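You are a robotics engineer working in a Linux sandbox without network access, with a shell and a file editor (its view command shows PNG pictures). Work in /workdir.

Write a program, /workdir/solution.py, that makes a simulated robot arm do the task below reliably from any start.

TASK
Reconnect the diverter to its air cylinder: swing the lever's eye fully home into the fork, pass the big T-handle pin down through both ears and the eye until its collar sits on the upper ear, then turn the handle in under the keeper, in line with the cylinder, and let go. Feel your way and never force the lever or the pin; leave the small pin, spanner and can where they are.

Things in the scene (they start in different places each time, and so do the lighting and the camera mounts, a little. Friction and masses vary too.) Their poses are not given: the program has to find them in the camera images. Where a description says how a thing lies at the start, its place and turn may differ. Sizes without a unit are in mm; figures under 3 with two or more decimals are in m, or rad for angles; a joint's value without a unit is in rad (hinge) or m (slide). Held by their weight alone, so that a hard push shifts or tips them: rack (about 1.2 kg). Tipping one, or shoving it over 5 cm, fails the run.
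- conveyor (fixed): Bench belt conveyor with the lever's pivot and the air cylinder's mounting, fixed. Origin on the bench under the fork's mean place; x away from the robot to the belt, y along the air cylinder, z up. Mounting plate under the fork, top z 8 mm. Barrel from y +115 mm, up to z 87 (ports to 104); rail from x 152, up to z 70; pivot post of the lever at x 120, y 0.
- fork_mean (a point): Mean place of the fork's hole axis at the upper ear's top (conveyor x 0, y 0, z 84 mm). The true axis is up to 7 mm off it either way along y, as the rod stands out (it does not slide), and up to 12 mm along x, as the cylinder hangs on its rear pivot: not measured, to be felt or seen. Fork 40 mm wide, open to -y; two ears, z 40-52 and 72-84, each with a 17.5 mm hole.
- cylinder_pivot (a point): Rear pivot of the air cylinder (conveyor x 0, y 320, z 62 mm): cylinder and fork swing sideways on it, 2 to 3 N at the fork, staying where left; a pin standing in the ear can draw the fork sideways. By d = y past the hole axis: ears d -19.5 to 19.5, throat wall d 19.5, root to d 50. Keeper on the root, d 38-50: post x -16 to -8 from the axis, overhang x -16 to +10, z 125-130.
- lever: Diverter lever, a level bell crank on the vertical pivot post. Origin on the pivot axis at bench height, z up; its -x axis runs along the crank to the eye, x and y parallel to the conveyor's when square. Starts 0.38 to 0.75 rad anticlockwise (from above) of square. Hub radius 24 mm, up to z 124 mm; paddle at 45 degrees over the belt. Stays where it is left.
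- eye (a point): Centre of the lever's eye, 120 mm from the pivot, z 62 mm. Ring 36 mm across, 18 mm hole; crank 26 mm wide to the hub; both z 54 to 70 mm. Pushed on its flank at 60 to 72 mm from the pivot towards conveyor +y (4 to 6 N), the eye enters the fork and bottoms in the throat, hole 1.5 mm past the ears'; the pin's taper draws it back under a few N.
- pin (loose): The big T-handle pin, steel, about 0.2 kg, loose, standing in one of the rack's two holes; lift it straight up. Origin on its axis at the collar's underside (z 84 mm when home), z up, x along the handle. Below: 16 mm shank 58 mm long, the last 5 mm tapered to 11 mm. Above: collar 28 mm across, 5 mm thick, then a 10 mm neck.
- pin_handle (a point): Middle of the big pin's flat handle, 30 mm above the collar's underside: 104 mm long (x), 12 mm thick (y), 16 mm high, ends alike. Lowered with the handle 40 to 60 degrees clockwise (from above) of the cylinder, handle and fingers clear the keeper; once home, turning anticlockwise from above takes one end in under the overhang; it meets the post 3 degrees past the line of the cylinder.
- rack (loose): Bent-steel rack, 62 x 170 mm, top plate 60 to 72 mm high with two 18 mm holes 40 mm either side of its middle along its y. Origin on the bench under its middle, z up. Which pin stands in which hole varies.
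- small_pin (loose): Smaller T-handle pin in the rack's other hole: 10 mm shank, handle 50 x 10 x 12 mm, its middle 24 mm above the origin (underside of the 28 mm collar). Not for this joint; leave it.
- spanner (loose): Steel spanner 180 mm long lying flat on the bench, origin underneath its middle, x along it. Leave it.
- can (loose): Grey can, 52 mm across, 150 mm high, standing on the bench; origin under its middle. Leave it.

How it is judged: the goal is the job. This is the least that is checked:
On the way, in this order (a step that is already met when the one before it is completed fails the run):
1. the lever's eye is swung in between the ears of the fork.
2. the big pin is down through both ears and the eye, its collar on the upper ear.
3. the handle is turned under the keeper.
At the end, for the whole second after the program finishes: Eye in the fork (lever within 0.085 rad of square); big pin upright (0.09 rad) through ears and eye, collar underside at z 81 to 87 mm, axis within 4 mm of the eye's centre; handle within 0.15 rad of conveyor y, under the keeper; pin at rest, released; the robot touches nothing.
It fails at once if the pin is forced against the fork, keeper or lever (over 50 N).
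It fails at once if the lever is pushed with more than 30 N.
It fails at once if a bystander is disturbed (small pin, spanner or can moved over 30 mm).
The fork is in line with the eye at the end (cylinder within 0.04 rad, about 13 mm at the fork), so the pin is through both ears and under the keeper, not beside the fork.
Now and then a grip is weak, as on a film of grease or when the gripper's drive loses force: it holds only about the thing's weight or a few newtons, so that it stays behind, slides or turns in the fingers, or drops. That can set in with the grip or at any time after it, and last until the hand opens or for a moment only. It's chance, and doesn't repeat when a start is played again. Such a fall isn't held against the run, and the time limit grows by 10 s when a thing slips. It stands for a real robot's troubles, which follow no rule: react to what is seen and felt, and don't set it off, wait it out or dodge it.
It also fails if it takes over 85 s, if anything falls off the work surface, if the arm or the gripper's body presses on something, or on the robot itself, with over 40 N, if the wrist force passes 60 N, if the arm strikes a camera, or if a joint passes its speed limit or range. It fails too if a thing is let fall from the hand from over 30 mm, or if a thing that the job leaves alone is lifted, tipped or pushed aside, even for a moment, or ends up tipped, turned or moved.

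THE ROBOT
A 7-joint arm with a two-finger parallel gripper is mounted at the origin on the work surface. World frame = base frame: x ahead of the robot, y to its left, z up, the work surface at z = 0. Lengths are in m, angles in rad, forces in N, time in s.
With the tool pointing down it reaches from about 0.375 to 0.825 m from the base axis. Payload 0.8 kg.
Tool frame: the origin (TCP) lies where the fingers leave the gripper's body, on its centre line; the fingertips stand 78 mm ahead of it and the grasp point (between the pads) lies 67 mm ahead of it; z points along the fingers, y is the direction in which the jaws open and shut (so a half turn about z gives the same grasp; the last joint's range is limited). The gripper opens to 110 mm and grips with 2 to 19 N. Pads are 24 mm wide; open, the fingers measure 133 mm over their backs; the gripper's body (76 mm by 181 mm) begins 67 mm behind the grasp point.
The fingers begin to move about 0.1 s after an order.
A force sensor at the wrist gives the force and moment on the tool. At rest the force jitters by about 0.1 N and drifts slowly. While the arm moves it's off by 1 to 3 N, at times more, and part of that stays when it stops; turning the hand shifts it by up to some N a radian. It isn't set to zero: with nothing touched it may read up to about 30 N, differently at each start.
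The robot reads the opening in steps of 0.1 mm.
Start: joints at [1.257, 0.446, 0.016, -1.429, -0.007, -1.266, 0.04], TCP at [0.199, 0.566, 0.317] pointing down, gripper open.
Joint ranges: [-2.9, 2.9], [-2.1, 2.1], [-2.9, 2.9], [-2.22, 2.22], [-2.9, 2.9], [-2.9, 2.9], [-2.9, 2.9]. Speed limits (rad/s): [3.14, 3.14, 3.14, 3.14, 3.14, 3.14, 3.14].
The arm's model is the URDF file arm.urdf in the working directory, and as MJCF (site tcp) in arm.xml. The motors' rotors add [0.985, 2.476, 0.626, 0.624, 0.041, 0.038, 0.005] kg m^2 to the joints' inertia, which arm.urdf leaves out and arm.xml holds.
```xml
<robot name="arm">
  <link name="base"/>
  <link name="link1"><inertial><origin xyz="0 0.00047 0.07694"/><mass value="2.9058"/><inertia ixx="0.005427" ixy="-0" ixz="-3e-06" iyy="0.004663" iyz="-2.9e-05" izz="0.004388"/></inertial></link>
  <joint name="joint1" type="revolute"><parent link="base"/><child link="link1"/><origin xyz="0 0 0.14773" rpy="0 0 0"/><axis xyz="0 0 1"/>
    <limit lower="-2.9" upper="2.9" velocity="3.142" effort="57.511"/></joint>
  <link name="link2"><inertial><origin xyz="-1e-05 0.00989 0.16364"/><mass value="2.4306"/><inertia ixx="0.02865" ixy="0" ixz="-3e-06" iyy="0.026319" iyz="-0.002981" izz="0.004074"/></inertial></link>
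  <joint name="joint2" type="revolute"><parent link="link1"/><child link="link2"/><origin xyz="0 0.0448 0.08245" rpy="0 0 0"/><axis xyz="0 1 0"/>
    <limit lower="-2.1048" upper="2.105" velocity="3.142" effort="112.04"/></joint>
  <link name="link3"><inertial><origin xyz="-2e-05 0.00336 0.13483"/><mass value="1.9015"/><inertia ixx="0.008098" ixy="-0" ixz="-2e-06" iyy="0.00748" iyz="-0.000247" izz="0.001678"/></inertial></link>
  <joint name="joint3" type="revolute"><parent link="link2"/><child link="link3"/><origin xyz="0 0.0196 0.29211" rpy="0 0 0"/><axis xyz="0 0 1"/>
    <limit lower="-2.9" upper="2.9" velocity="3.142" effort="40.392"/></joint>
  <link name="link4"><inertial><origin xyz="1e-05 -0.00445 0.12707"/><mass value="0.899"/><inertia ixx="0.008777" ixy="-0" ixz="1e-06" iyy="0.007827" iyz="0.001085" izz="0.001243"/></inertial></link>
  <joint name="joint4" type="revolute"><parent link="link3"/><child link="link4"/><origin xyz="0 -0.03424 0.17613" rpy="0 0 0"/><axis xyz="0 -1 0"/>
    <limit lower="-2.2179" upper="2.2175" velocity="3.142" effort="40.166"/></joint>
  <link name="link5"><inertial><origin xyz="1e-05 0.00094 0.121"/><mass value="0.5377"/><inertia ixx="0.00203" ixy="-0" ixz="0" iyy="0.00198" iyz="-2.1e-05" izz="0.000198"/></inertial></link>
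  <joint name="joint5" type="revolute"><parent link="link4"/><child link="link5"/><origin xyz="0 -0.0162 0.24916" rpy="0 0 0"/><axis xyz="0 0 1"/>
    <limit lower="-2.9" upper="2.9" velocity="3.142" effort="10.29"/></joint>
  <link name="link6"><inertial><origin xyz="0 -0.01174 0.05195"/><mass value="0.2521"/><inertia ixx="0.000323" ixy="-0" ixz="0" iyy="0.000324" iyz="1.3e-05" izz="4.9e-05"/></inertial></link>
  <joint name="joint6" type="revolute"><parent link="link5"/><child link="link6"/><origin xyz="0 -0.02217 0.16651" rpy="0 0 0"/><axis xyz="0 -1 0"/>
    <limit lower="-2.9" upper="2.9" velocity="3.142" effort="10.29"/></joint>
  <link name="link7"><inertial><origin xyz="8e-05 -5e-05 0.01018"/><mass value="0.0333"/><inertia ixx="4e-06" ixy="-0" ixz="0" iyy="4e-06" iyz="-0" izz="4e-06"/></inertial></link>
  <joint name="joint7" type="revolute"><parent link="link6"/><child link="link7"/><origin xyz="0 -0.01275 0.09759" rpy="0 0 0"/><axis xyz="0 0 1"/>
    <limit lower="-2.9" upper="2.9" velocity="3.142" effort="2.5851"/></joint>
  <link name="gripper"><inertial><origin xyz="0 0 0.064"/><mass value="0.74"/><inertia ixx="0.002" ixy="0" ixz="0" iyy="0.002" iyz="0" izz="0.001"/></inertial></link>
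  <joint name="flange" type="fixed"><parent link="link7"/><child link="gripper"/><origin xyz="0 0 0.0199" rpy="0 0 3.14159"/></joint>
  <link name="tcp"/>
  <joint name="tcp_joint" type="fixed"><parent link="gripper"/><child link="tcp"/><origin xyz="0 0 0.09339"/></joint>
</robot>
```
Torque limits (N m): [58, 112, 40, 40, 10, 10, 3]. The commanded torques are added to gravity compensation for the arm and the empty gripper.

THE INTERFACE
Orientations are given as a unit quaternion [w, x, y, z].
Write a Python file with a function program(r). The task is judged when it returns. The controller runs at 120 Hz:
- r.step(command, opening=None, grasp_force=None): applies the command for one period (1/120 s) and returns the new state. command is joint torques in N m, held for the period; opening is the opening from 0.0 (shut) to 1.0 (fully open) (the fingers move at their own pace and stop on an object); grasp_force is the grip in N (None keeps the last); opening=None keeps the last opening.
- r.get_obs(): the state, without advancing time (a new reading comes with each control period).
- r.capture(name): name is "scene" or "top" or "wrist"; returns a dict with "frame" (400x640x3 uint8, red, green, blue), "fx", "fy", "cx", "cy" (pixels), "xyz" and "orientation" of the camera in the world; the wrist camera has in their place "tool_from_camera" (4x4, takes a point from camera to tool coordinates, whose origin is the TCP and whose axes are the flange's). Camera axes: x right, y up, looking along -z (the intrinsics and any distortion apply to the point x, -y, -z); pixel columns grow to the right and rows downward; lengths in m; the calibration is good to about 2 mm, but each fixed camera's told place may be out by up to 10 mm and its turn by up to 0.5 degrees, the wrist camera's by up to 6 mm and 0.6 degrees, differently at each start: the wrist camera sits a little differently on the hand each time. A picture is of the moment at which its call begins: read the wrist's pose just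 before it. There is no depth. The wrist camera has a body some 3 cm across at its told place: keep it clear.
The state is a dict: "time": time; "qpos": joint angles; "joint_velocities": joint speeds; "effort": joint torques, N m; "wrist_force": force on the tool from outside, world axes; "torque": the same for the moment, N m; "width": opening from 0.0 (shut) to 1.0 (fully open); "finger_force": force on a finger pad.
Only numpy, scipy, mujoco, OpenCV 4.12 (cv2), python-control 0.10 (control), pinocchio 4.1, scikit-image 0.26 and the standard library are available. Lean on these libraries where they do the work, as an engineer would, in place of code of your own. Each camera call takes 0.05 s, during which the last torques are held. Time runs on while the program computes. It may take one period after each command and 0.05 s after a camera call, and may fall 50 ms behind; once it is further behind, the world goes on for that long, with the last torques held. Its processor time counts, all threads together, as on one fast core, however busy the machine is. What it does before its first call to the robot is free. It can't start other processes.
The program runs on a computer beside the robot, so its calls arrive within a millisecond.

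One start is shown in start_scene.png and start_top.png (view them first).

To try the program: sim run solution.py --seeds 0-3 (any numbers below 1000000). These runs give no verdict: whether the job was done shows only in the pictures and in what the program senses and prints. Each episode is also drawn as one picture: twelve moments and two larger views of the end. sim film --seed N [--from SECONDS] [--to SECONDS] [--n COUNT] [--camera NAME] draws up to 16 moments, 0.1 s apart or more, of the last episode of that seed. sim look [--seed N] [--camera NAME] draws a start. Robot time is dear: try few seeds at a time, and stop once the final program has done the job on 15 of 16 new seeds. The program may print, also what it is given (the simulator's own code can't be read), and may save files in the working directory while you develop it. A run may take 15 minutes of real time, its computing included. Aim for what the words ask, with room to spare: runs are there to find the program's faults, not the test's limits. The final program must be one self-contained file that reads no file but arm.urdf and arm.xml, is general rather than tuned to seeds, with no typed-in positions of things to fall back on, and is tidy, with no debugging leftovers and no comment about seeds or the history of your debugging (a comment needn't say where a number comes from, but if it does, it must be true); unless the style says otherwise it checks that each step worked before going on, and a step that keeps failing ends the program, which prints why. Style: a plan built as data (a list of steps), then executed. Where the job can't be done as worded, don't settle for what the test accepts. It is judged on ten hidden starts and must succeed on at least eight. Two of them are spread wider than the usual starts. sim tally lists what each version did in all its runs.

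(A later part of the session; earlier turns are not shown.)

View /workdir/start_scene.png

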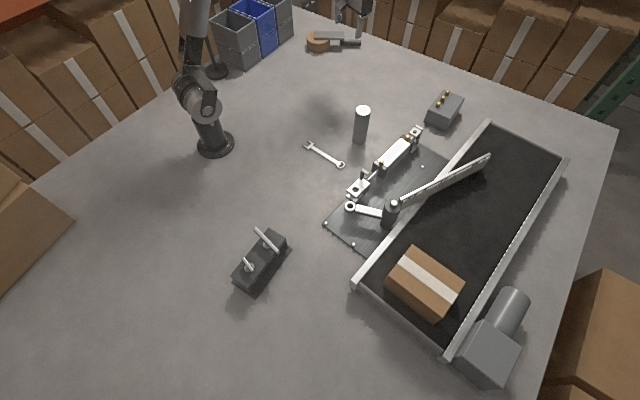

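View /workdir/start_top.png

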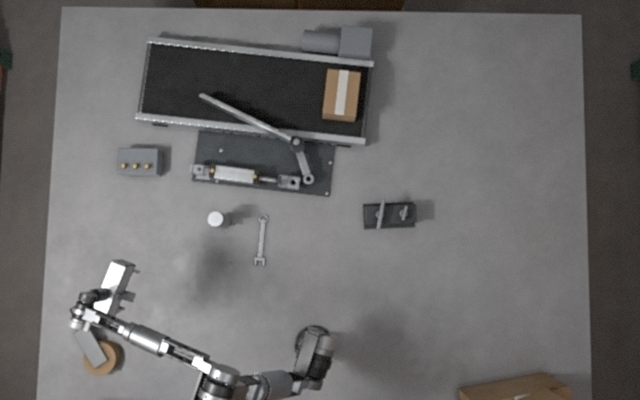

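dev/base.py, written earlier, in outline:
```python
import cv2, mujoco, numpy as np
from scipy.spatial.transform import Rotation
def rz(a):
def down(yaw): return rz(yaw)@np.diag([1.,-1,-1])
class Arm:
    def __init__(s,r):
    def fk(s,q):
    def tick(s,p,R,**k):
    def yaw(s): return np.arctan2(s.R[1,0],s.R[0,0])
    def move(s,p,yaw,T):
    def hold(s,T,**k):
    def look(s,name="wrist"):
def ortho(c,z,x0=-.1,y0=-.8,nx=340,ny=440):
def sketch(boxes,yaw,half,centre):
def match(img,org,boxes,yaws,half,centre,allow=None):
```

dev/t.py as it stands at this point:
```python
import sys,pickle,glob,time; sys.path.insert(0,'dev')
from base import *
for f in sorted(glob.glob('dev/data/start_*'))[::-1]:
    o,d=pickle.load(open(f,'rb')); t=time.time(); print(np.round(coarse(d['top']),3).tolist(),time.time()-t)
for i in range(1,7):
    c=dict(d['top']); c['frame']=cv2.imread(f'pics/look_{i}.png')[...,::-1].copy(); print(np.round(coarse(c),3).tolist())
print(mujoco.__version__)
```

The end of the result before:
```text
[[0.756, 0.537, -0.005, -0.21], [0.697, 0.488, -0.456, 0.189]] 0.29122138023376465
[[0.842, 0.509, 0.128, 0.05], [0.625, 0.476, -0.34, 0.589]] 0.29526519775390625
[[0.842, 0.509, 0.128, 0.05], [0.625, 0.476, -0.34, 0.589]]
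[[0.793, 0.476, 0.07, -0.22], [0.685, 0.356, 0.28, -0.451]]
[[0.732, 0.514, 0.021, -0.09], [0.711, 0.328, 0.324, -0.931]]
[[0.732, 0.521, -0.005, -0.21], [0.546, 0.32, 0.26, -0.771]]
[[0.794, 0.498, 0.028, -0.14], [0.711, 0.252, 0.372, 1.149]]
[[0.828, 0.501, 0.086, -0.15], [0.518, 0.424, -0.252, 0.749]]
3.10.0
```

```bash
cd /workdir; for s in 7 8 9 10 11 12 13 14 15 16 17 18 19 20 21 22; do sim look --seed $s --camera top >/dev/null; done; mkdir -p dev/tops; for i in 1 2 3 4 5 6 $(seq 9 24); do cp pics/look_$i.png dev/tops/$(printf %02d $i).png; done
cat > dev/t.py <<'E'
import sys,pickle,glob,time; sys.path.insert(0,'dev')
from base import *
o,d=pickle.load(open(sorted(glob.glob('dev/data/start_*'))[1],'rb'))
I=[d['top']['frame'][...,::-1]]+[cv2.imread(f) for f in sorted(glob.glob('dev/tops/*'))]+[cv2.imread('start_top.png')]
I=[cv2.resize(i[110:280,170:500],None,fx=1.5,fy=1.5) for i in I]
cv2.imwrite('/tmp/a.png',np.vstack([np.hstack(I[i:i+4]) for i in range(0,24,4)]))
E
python dev/t.py
```

View /tmp/a.png

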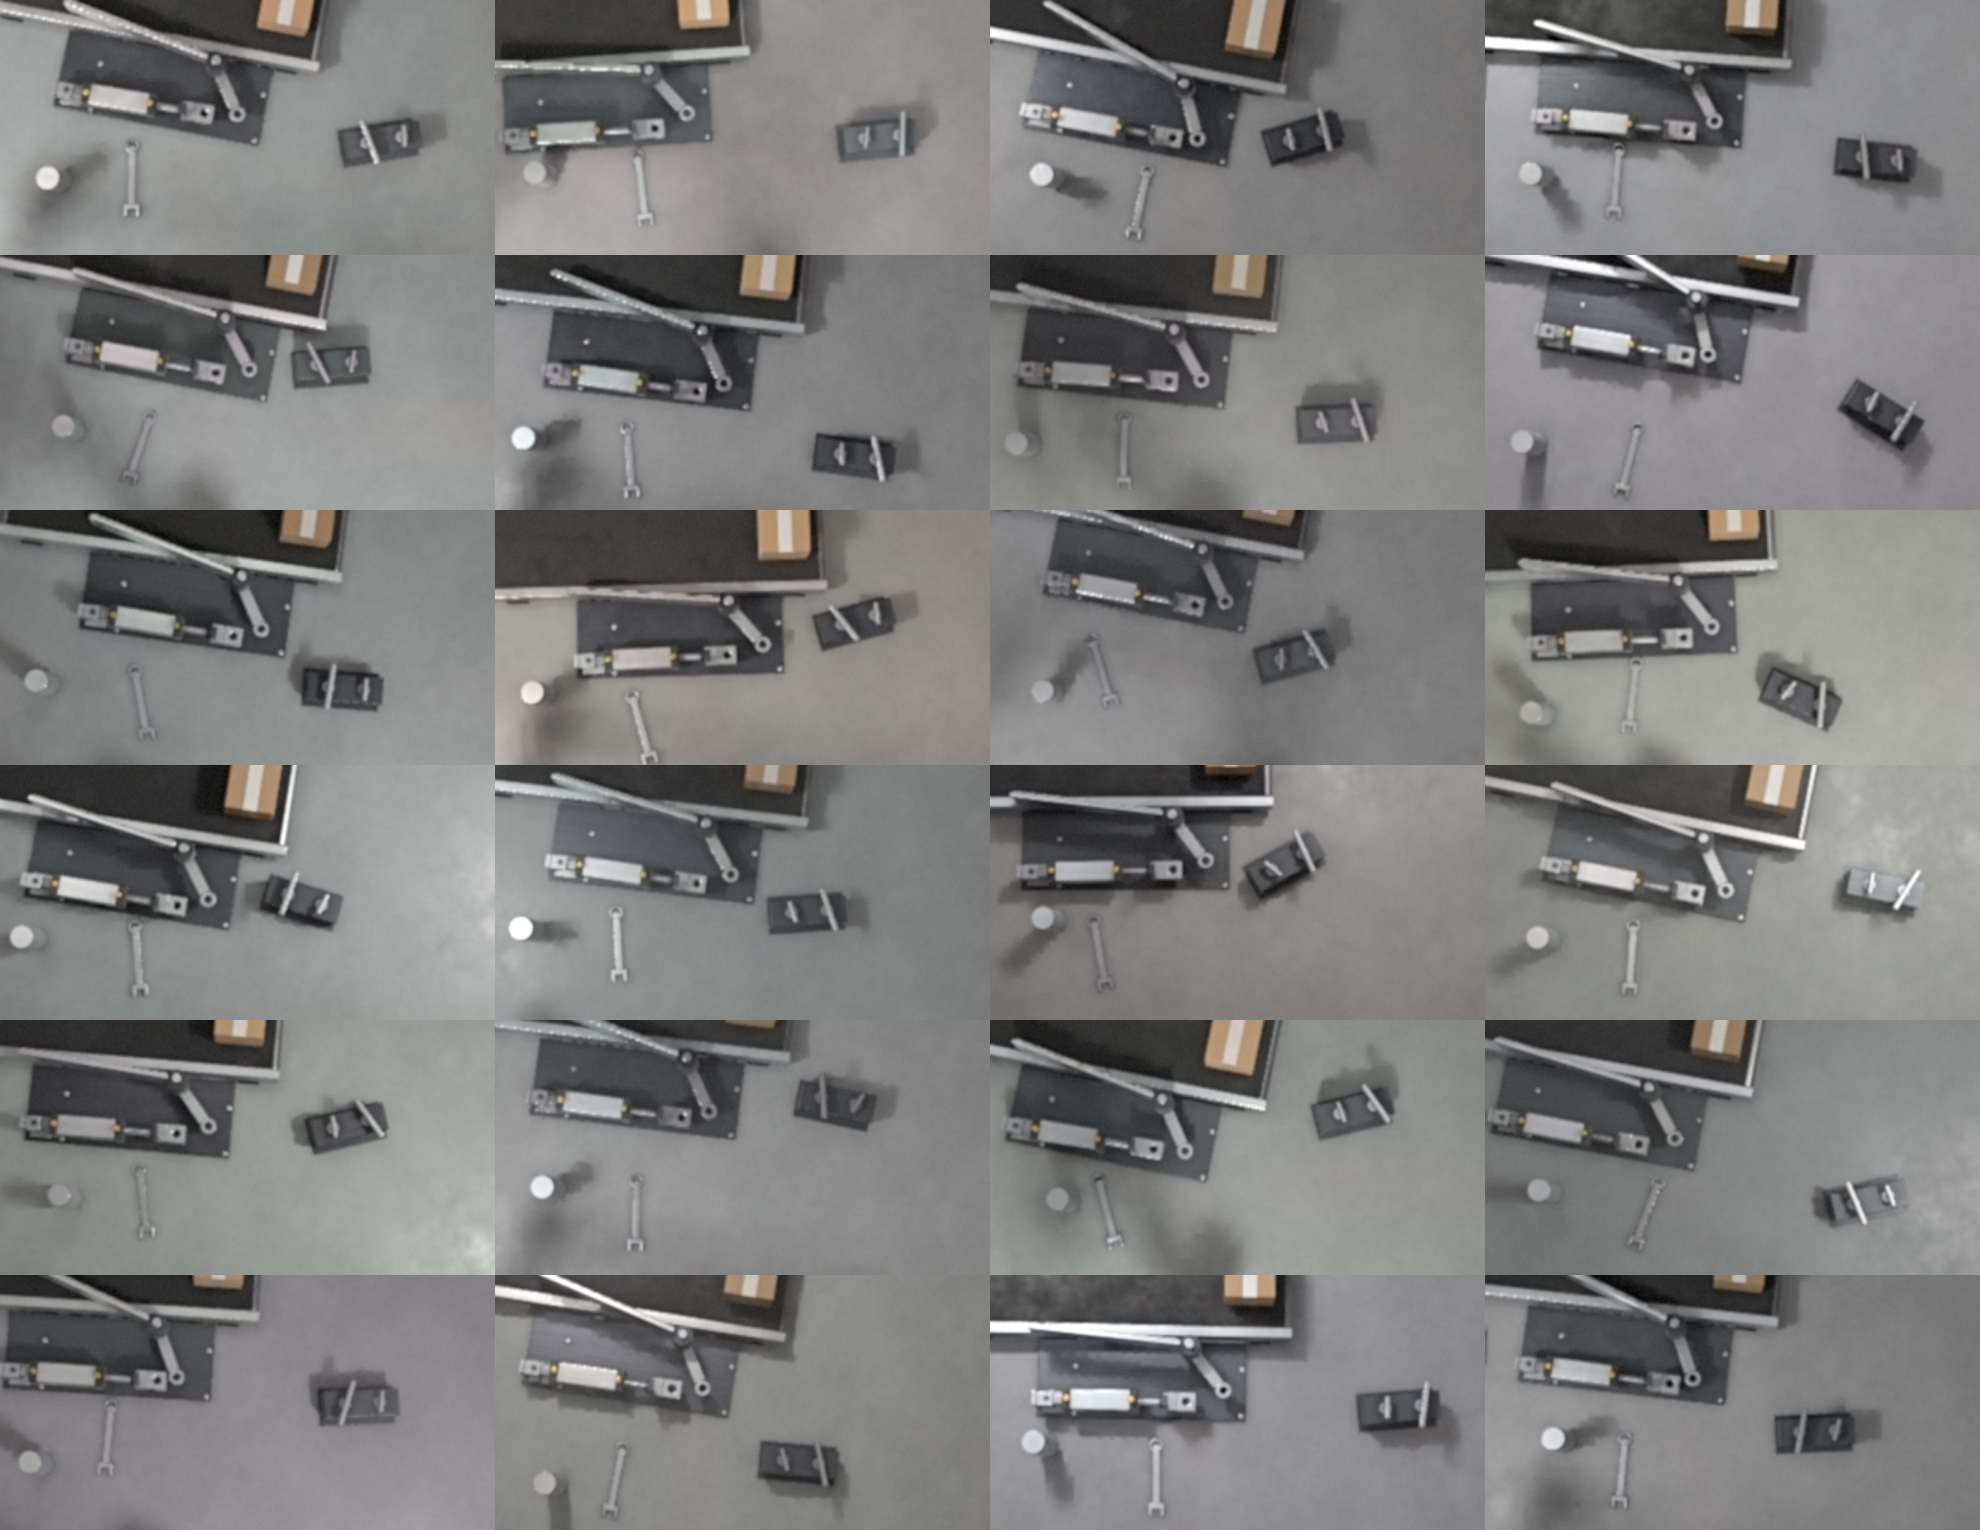

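```bash
cd /workdir; cat >> dev/base.py <<'E'

def shift(img,d):
    return cv2.warpAffine(img,np.array([[1,0,d[1]/CELL],[0,1,d[0]/CELL]]),img.shape[::-1],flags=cv2.INTER_LINEAR|cv2.WARP_INVERSE_MAP,borderMode=cv2.BORDER_REPLICATE)
def along(img,u,half):
    n=int(half/CELL)+1; g=np.arange(-n,n+1)*CELL; X,Y=np.meshgrid(g,g,indexing='ij')
    k=np.clip(1-abs(-u[1]*X+u[0]*Y)/CELL,0,1)*(abs(u[0]*X+u[1]*Y)<=half)
    return cv2.filter2D(img,-1,(k/k.sum()).astype('f'))
def coarse(c):
    img,org=ortho(c,.06)
    a=match(img,org,CONV,np.arange(-.7,.7,.07),.45,np.array([.2,.17]))
    a=match(img,org,CONV,a[3]+np.arange(-.04,.041,.02),.45,np.array([.2,.17]))
    img,org=ortho(c,.085,.15,-.75,190,380)
    X,Y=np.meshgrid(org[0]+np.arange(img.shape[0])*CELL,org[1]+np.arange(img.shape[1])*CELL,indexing='ij')
    L=np.stack([X-a[1],Y-a[2]],-1)@rz(a[3])[:2,:2]
    on=((L[...,0]>-.06)&(L[...,1]>-.14)&(L[...,1]<.37))|((L[...,0]>.12)&(L[...,1]>-.25)&(L[...,1]<.6))
    rr=np.hypot(X,Y); ok=~on&(rr>.33)&(rr<.85)
    dirs=[rz(y)[:2,:2].T for y in np.arange(-np.pi/2,np.pi/2,np.pi/24)]
    ridge=np.max([along(np.clip(img-np.maximum(shift(img,v*.012),shift(img,-v*.012)),-.2,.25),u,.024) for u,v in dirs],0)
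    ridge=cv2.dilate(np.maximum(ridge,0),np.ones((3,3)))
    best=(-1,)
    for u,v in dirs:
        e=np.minimum(abs(shift(img,u*.004)-shift(img,-u*.004)),.2)
        e=cv2.dilate(along(e,v,.06),np.ones((3,3)))
        sc=np.sqrt(np.minimum(shift(e,u*.032),shift(e,-u*.032)).clip(0)*np.minimum(shift(ridge,v*.04),shift(ridge,-v*.04)))*ok
        i=np.unravel_index(sc.argmax(),sc.shape)
        if sc[i]>best[0]: best=(sc[i],X[i],Y[i],np.arctan2(u[1],u[0])); bs=sc
    second=(bs*(np.hypot(X-best[1],Y-best[2])>.12)).max()
    return a,best,second
E
cat > dev/t.py <<'E'
import sys,pickle,glob,time; sys.path.insert(0,'dev')
from base import *
o,d=pickle.load(open(sorted(glob.glob('dev/data/start_*'))[1],'rb'))
I=[d['top']['frame'][...,::-1]]+[cv2.imread(f) for f in sorted(glob.glob('dev/tops/*'))]+[cv2.imread('start_top.png')]
for i in I:
    c=dict(d['top']); c['frame']=i[...,::-1].copy(); t=time.time(); a,b,s=coarse(c); print(np.round([*a,*b,s,time.time()-t],3))
E
python dev/t.py
```

```text
[ 0.756  0.537 -0.005 -0.21   0.152  0.47  -0.406  0.131  0.117  0.315]
[ 0.86   0.513  0.104  0.05   0.152  0.47  -0.402  0.     0.131  0.314]
[ 0.801  0.485  0.047 -0.21   0.201  0.486 -0.242  0.262  0.108  0.322]
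[ 0.739  0.514  0.005 -0.09   0.195  0.434 -0.418 -0.131  0.164  0.32 ]
[ 0.731  0.529 -0.021 -0.21   0.169  0.534 -0.29   0.131  0.106  0.363]
[ 0.815  0.505  0.003 -0.12   0.212  0.33  -0.346 -0.131  0.123  0.352]
[ 0.84   0.505  0.059 -0.12   0.178  0.406 -0.318  0.     0.101  0.347]
[ 0.523  0.573  0.001 -0.18   0.206  0.43  -0.434 -0.654  0.102  0.36 ]
[ 0.773  0.523 -0.064 -0.16   0.194  0.382 -0.314  0.131  0.12   0.361]
[ 0.834  0.467 -0.07   0.02   0.184  0.538 -0.354  0.262  0.141  0.328]
[ 0.708  0.579 -0.001 -0.19   0.188  0.458 -0.226  0.262  0.126  0.352]
[ 0.852  0.511  0.018  0.04   0.198  0.358 -0.246 -0.524  0.115  0.352]
[ 0.819  0.49   0.066 -0.17   0.213  0.486 -0.226 -0.262  0.097  0.339]
[ 0.765  0.538 -0.004 -0.14   0.185  0.458 -0.242  0.     0.099  0.347]
[ 0.742  0.564  0.05   0.     0.207  0.578 -0.21   0.524  0.082  0.345]
[ 0.778  0.505 -0.009 -0.21   0.164  0.186  0.746  0.654  0.071  0.343]
[ 0.821  0.542  0.069 -0.09   0.191  0.55  -0.326  0.262  0.095  0.379]
[ 0.593  0.586  0.044 -0.14   0.15   0.614 -0.31  -0.393  0.107  0.365]
[ 0.842  0.501  0.095 -0.21   0.157  0.582 -0.366  0.262  0.114  0.365]
[ 0.791  0.523  0.111 -0.19   0.168  0.398 -0.398  0.     0.112  0.359]
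[ 0.748  0.565  0.112 -0.07   0.181  0.494 -0.346  0.     0.126  0.367]
[ 0.562  0.539  0.048 -0.16   0.201  0.374 -0.218 -0.131  0.114  0.358]
[ 0.689  0.517  0.002 -0.02   0.2    0.494 -0.466  0.131  0.095  0.37 ]
[ 0.662  0.561  0.043 -0.12   0.198  0.43  -0.278  0.     0.155  0.379]
```

```bash
cd /workdir; cat > dev/p1.py <<'E'
import sys,pickle,time; sys.path.insert(0,'/workdir/dev')
from base import *
def program(r):
    A=Arm(r); V={}
    V['top']=A.look('top'); V['scene']=A.look('scene')
    a,b,_=coarse(V['top']); print(a,b,r.get_obs()['time'])
    A.obs=r.get_obs()
    f=np.array([a[1],a[2],.26])+rz(a[3])@[.03,0,0]
    A.move(f,a[3]+np.pi/2,2.2);A.hold(.3);V['f0']=A.look()
    A.move(f,a[3],1.2);A.hold(.3);V['f1']=A.look()
    A.move(f,a[3]-np.pi/2,1.2);A.hold(.3);V['f2']=A.look()
    g=np.array([b[1],b[2],.26])
    A.move(g,b[3]-np.pi/2,1.5);A.hold(.3);V['r0']=A.look()
    A.move(g,b[3],1.2);A.hold(.3);V['r1']=A.look()
    A.hold(1,opening=0);V['r2']=A.look()
    A.move(g+[0,.02,-.02],b[3],2);A.hold(.3)
    pickle.dump((V,np.array(A.log),a,b),open(f"dev/data/sv_{a[1]:.3f}_{a[2]:.3f}.pkl","wb"))
E
sim run dev/p1.py --seeds 0; ls dev/data
```

```text
seed 0: ran (14.15 s, 0.35 s of it while the program computed)
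  peaks (forces smoothed over 0.04 s; joint_speed as a share of its limit): {'wrist_N': 2.41, 'joint_speed': 0.82}
  printed:
    (np.float32(0.75603384), np.float64(0.5369556340813335), np.float64(-0.00457327553388541), np.float64(-0.20999999999999952)) (np.float32(0.15159571), np.float64(0.47), np.float64(-0.40599999999999997), np.float64(0.13089969389957568)) 0.45
seed 0 drawn, picture: /workdir/pics/film_3_0.png
1 run
start_1799217489540449184.pkl
start_1799217490414134096.pkl
sv_0.537_-0.005.pkl
```

```bash
cd /workdir; cat > dev/t.py <<'E'
import sys,pickle,glob,time; sys.path.insert(0,'dev')
from base import *
V,L,a,b=pickle.load(open('dev/data/sv_0.537_-0.005.pkl','rb'))
I=[cv2.resize(V[k]['frame'][...,::-1],None,fx=1.5,fy=1.5) for k in('f0','f1','f2','r0','r1','r2')]
cv2.imwrite('/tmp/a.png',np.vstack([np.hstack(I[i:i+2]) for i in range(0,6,2)]))
import matplotlib; matplotlib.use('Agg'); import matplotlib.pyplot as P
f,ax=P.subplots(7,3,figsize=(20,14))
t=L[:,0]
for j in range(7):
    ax[j,0].plot(t,1e3*(L[:,1+j]-L[:,8+j])); ax[j,1].plot(L[:,15+j],L[:,22+j]-L[:,29+j],'.',ms=2)
for j in range(6): ax[j,2].plot(t,L[:,36+j])
ax[6,2].plot(t,L[:,42:44])
P.tight_layout();P.savefig('/tmp/b.png')
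E
python dev/t.py
```

View /tmp/a.png

View /tmp/b.png

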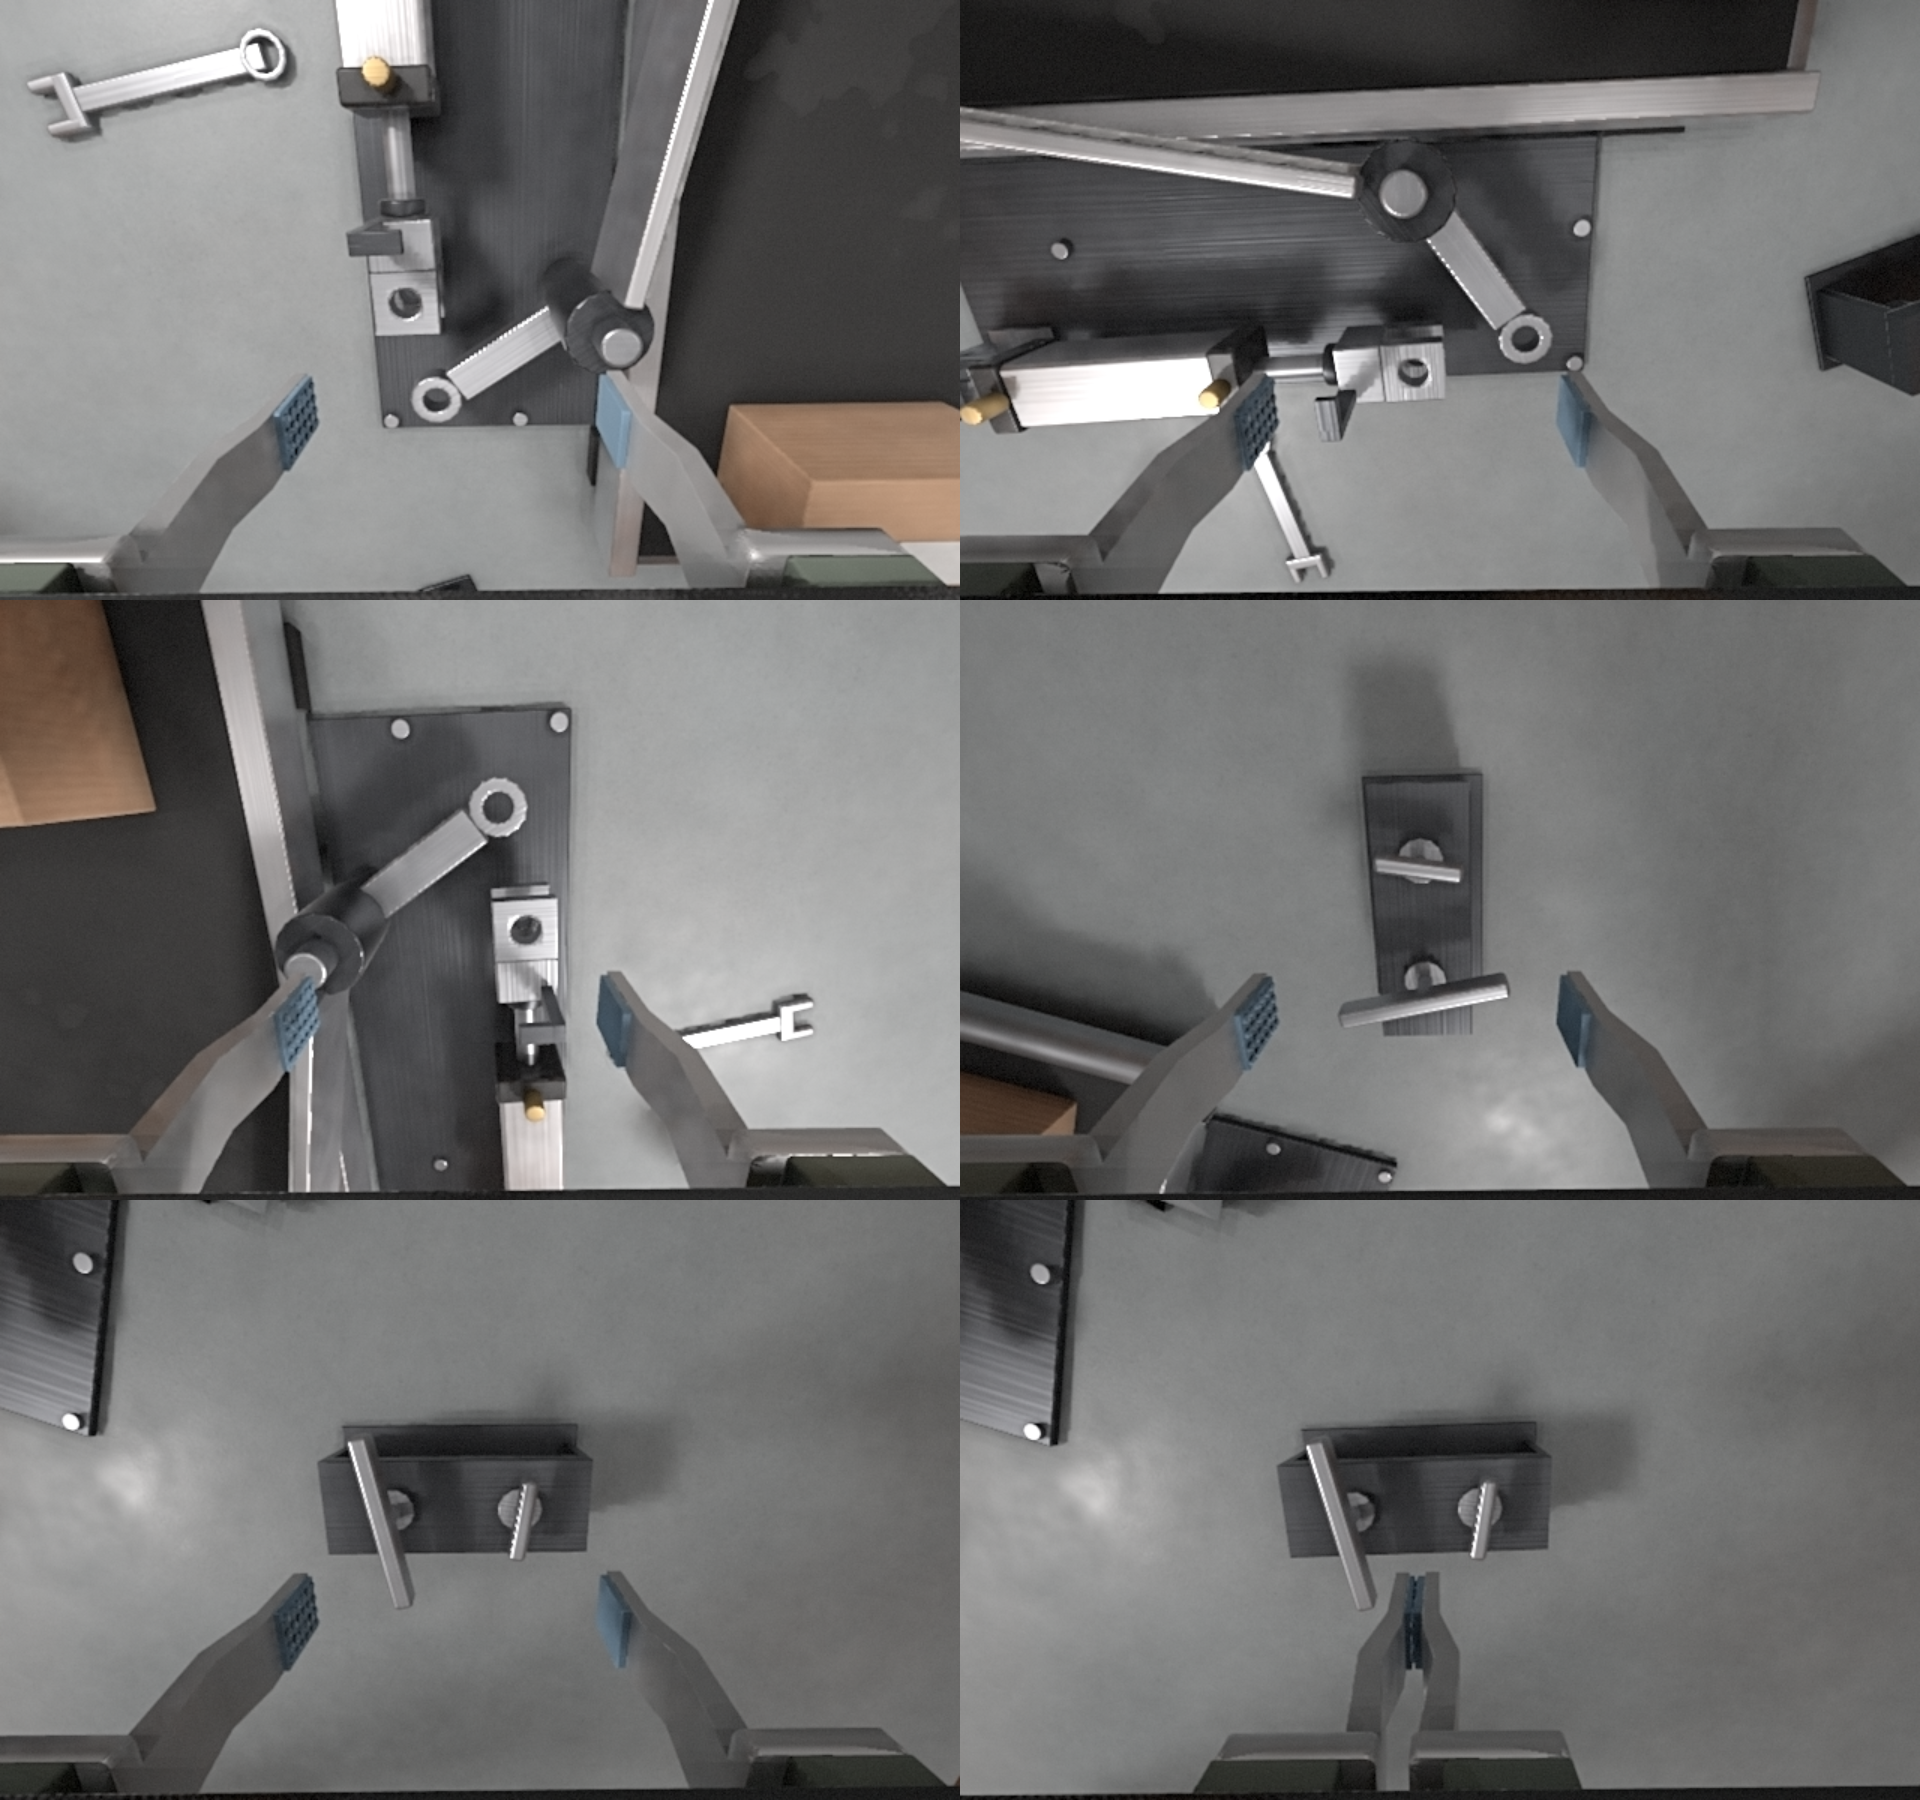

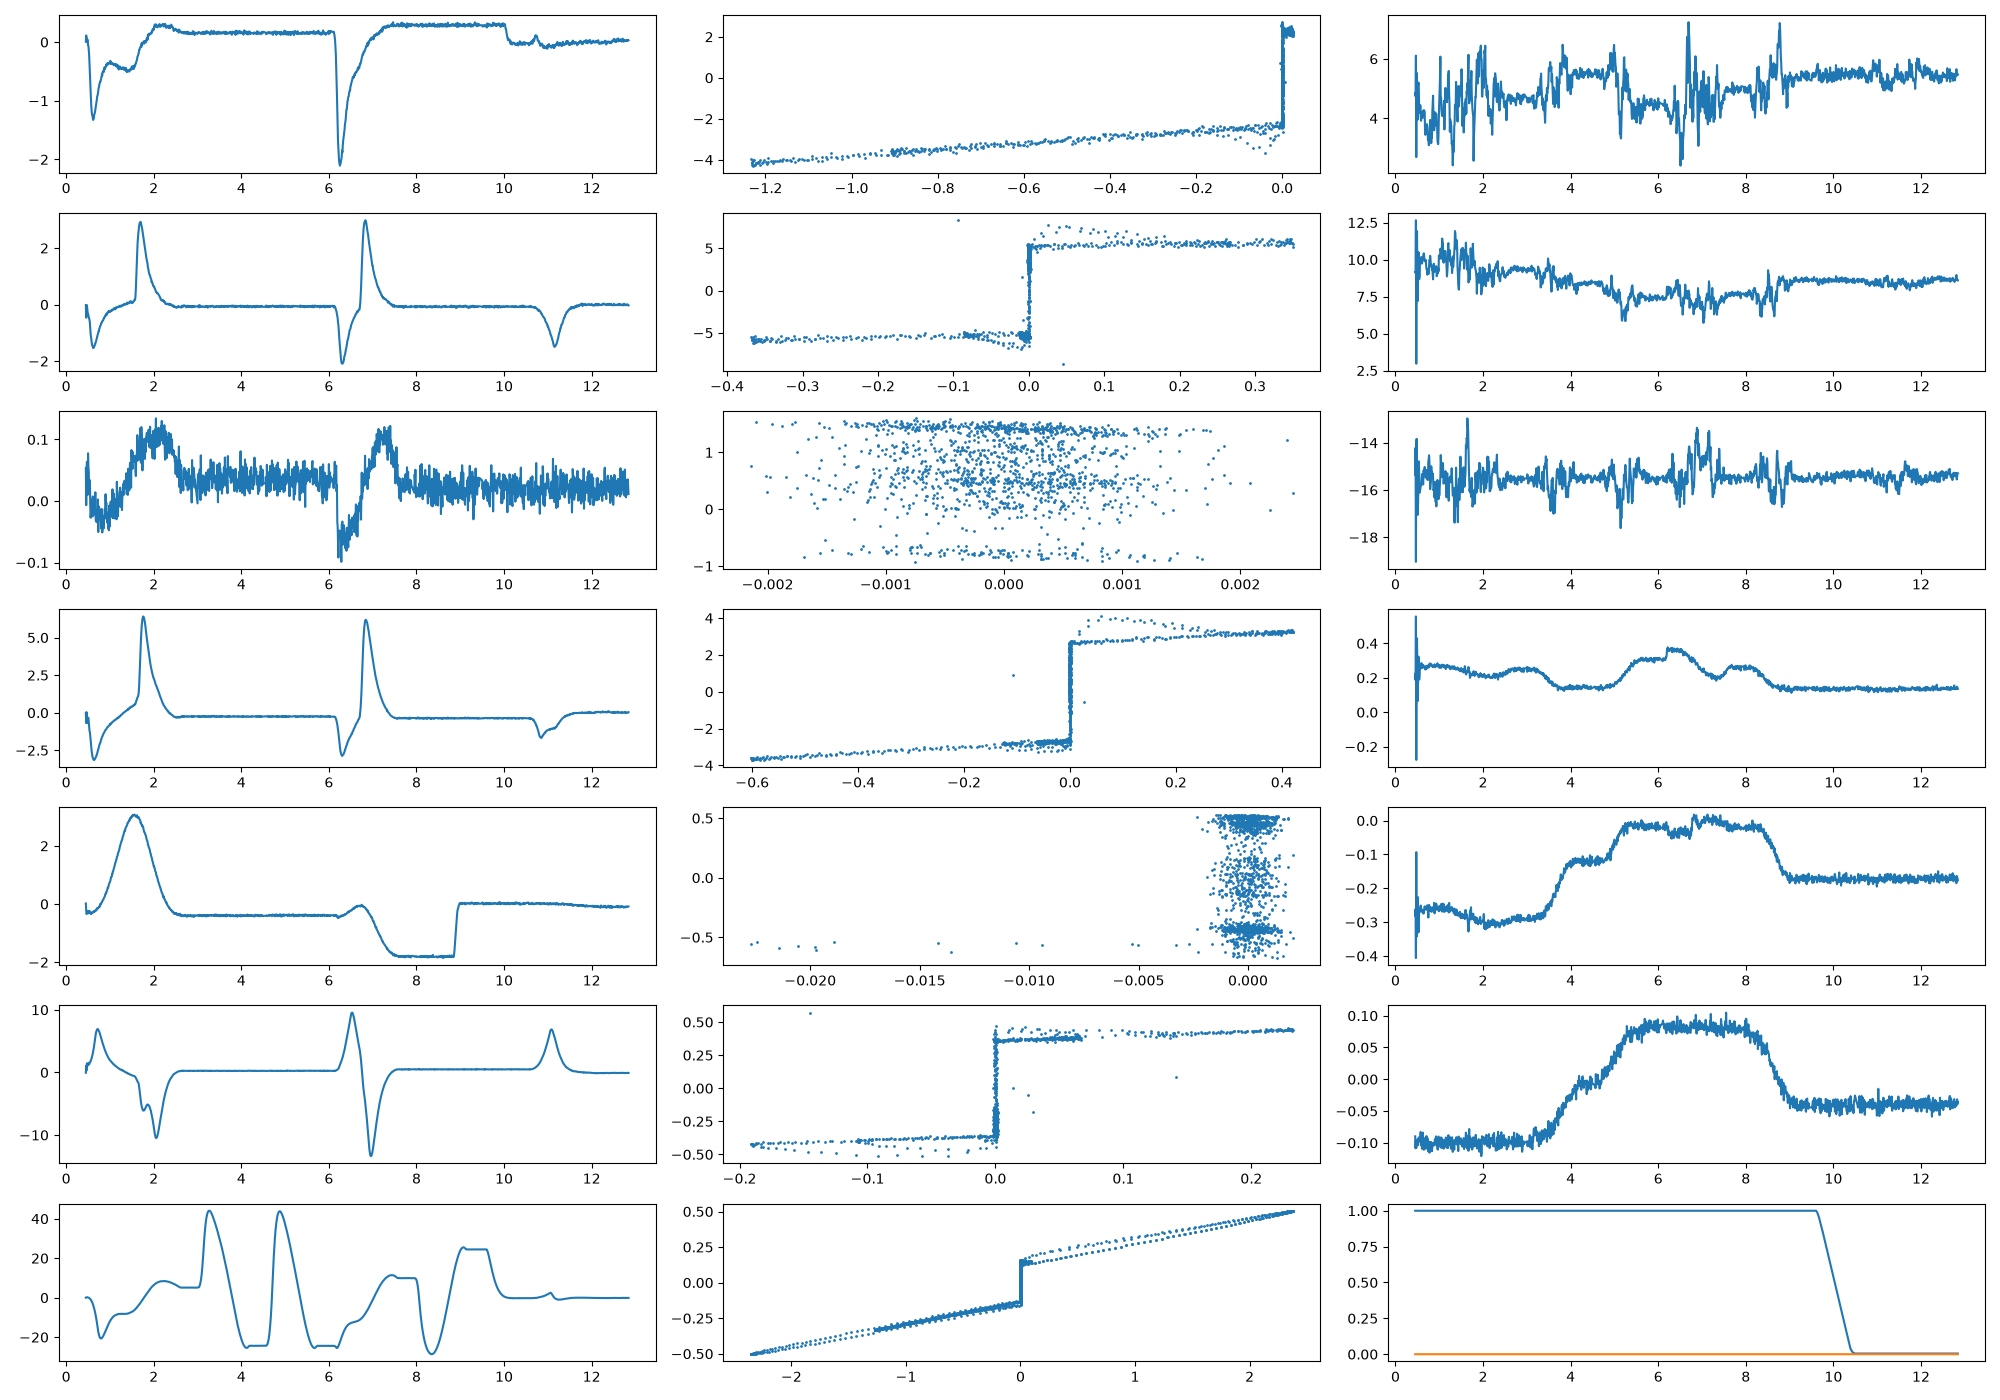

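```bash
cd /workdir; cat > dev/t.py <<'E'
import sys,pickle,glob,time; sys.path.insert(0,'dev')
from base import *
V,L,a,b=pickle.load(open('dev/data/sv_0.537_-0.005.pkl','rb'))
c=lambda k,u,v:cv2.resize(V[k]['frame'][v:v+150,u:u+190,::-1],None,fx=5,fy=5,interpolation=cv2.INTER_CUBIC)
cv2.imwrite('/tmp/a.png',np.vstack([np.hstack([c('r0',220,150),c('r1',200,140)]),np.hstack([c('f1',220,140),c('f0',230,140)])]))
E
python dev/t.py
```

View /tmp/a.png

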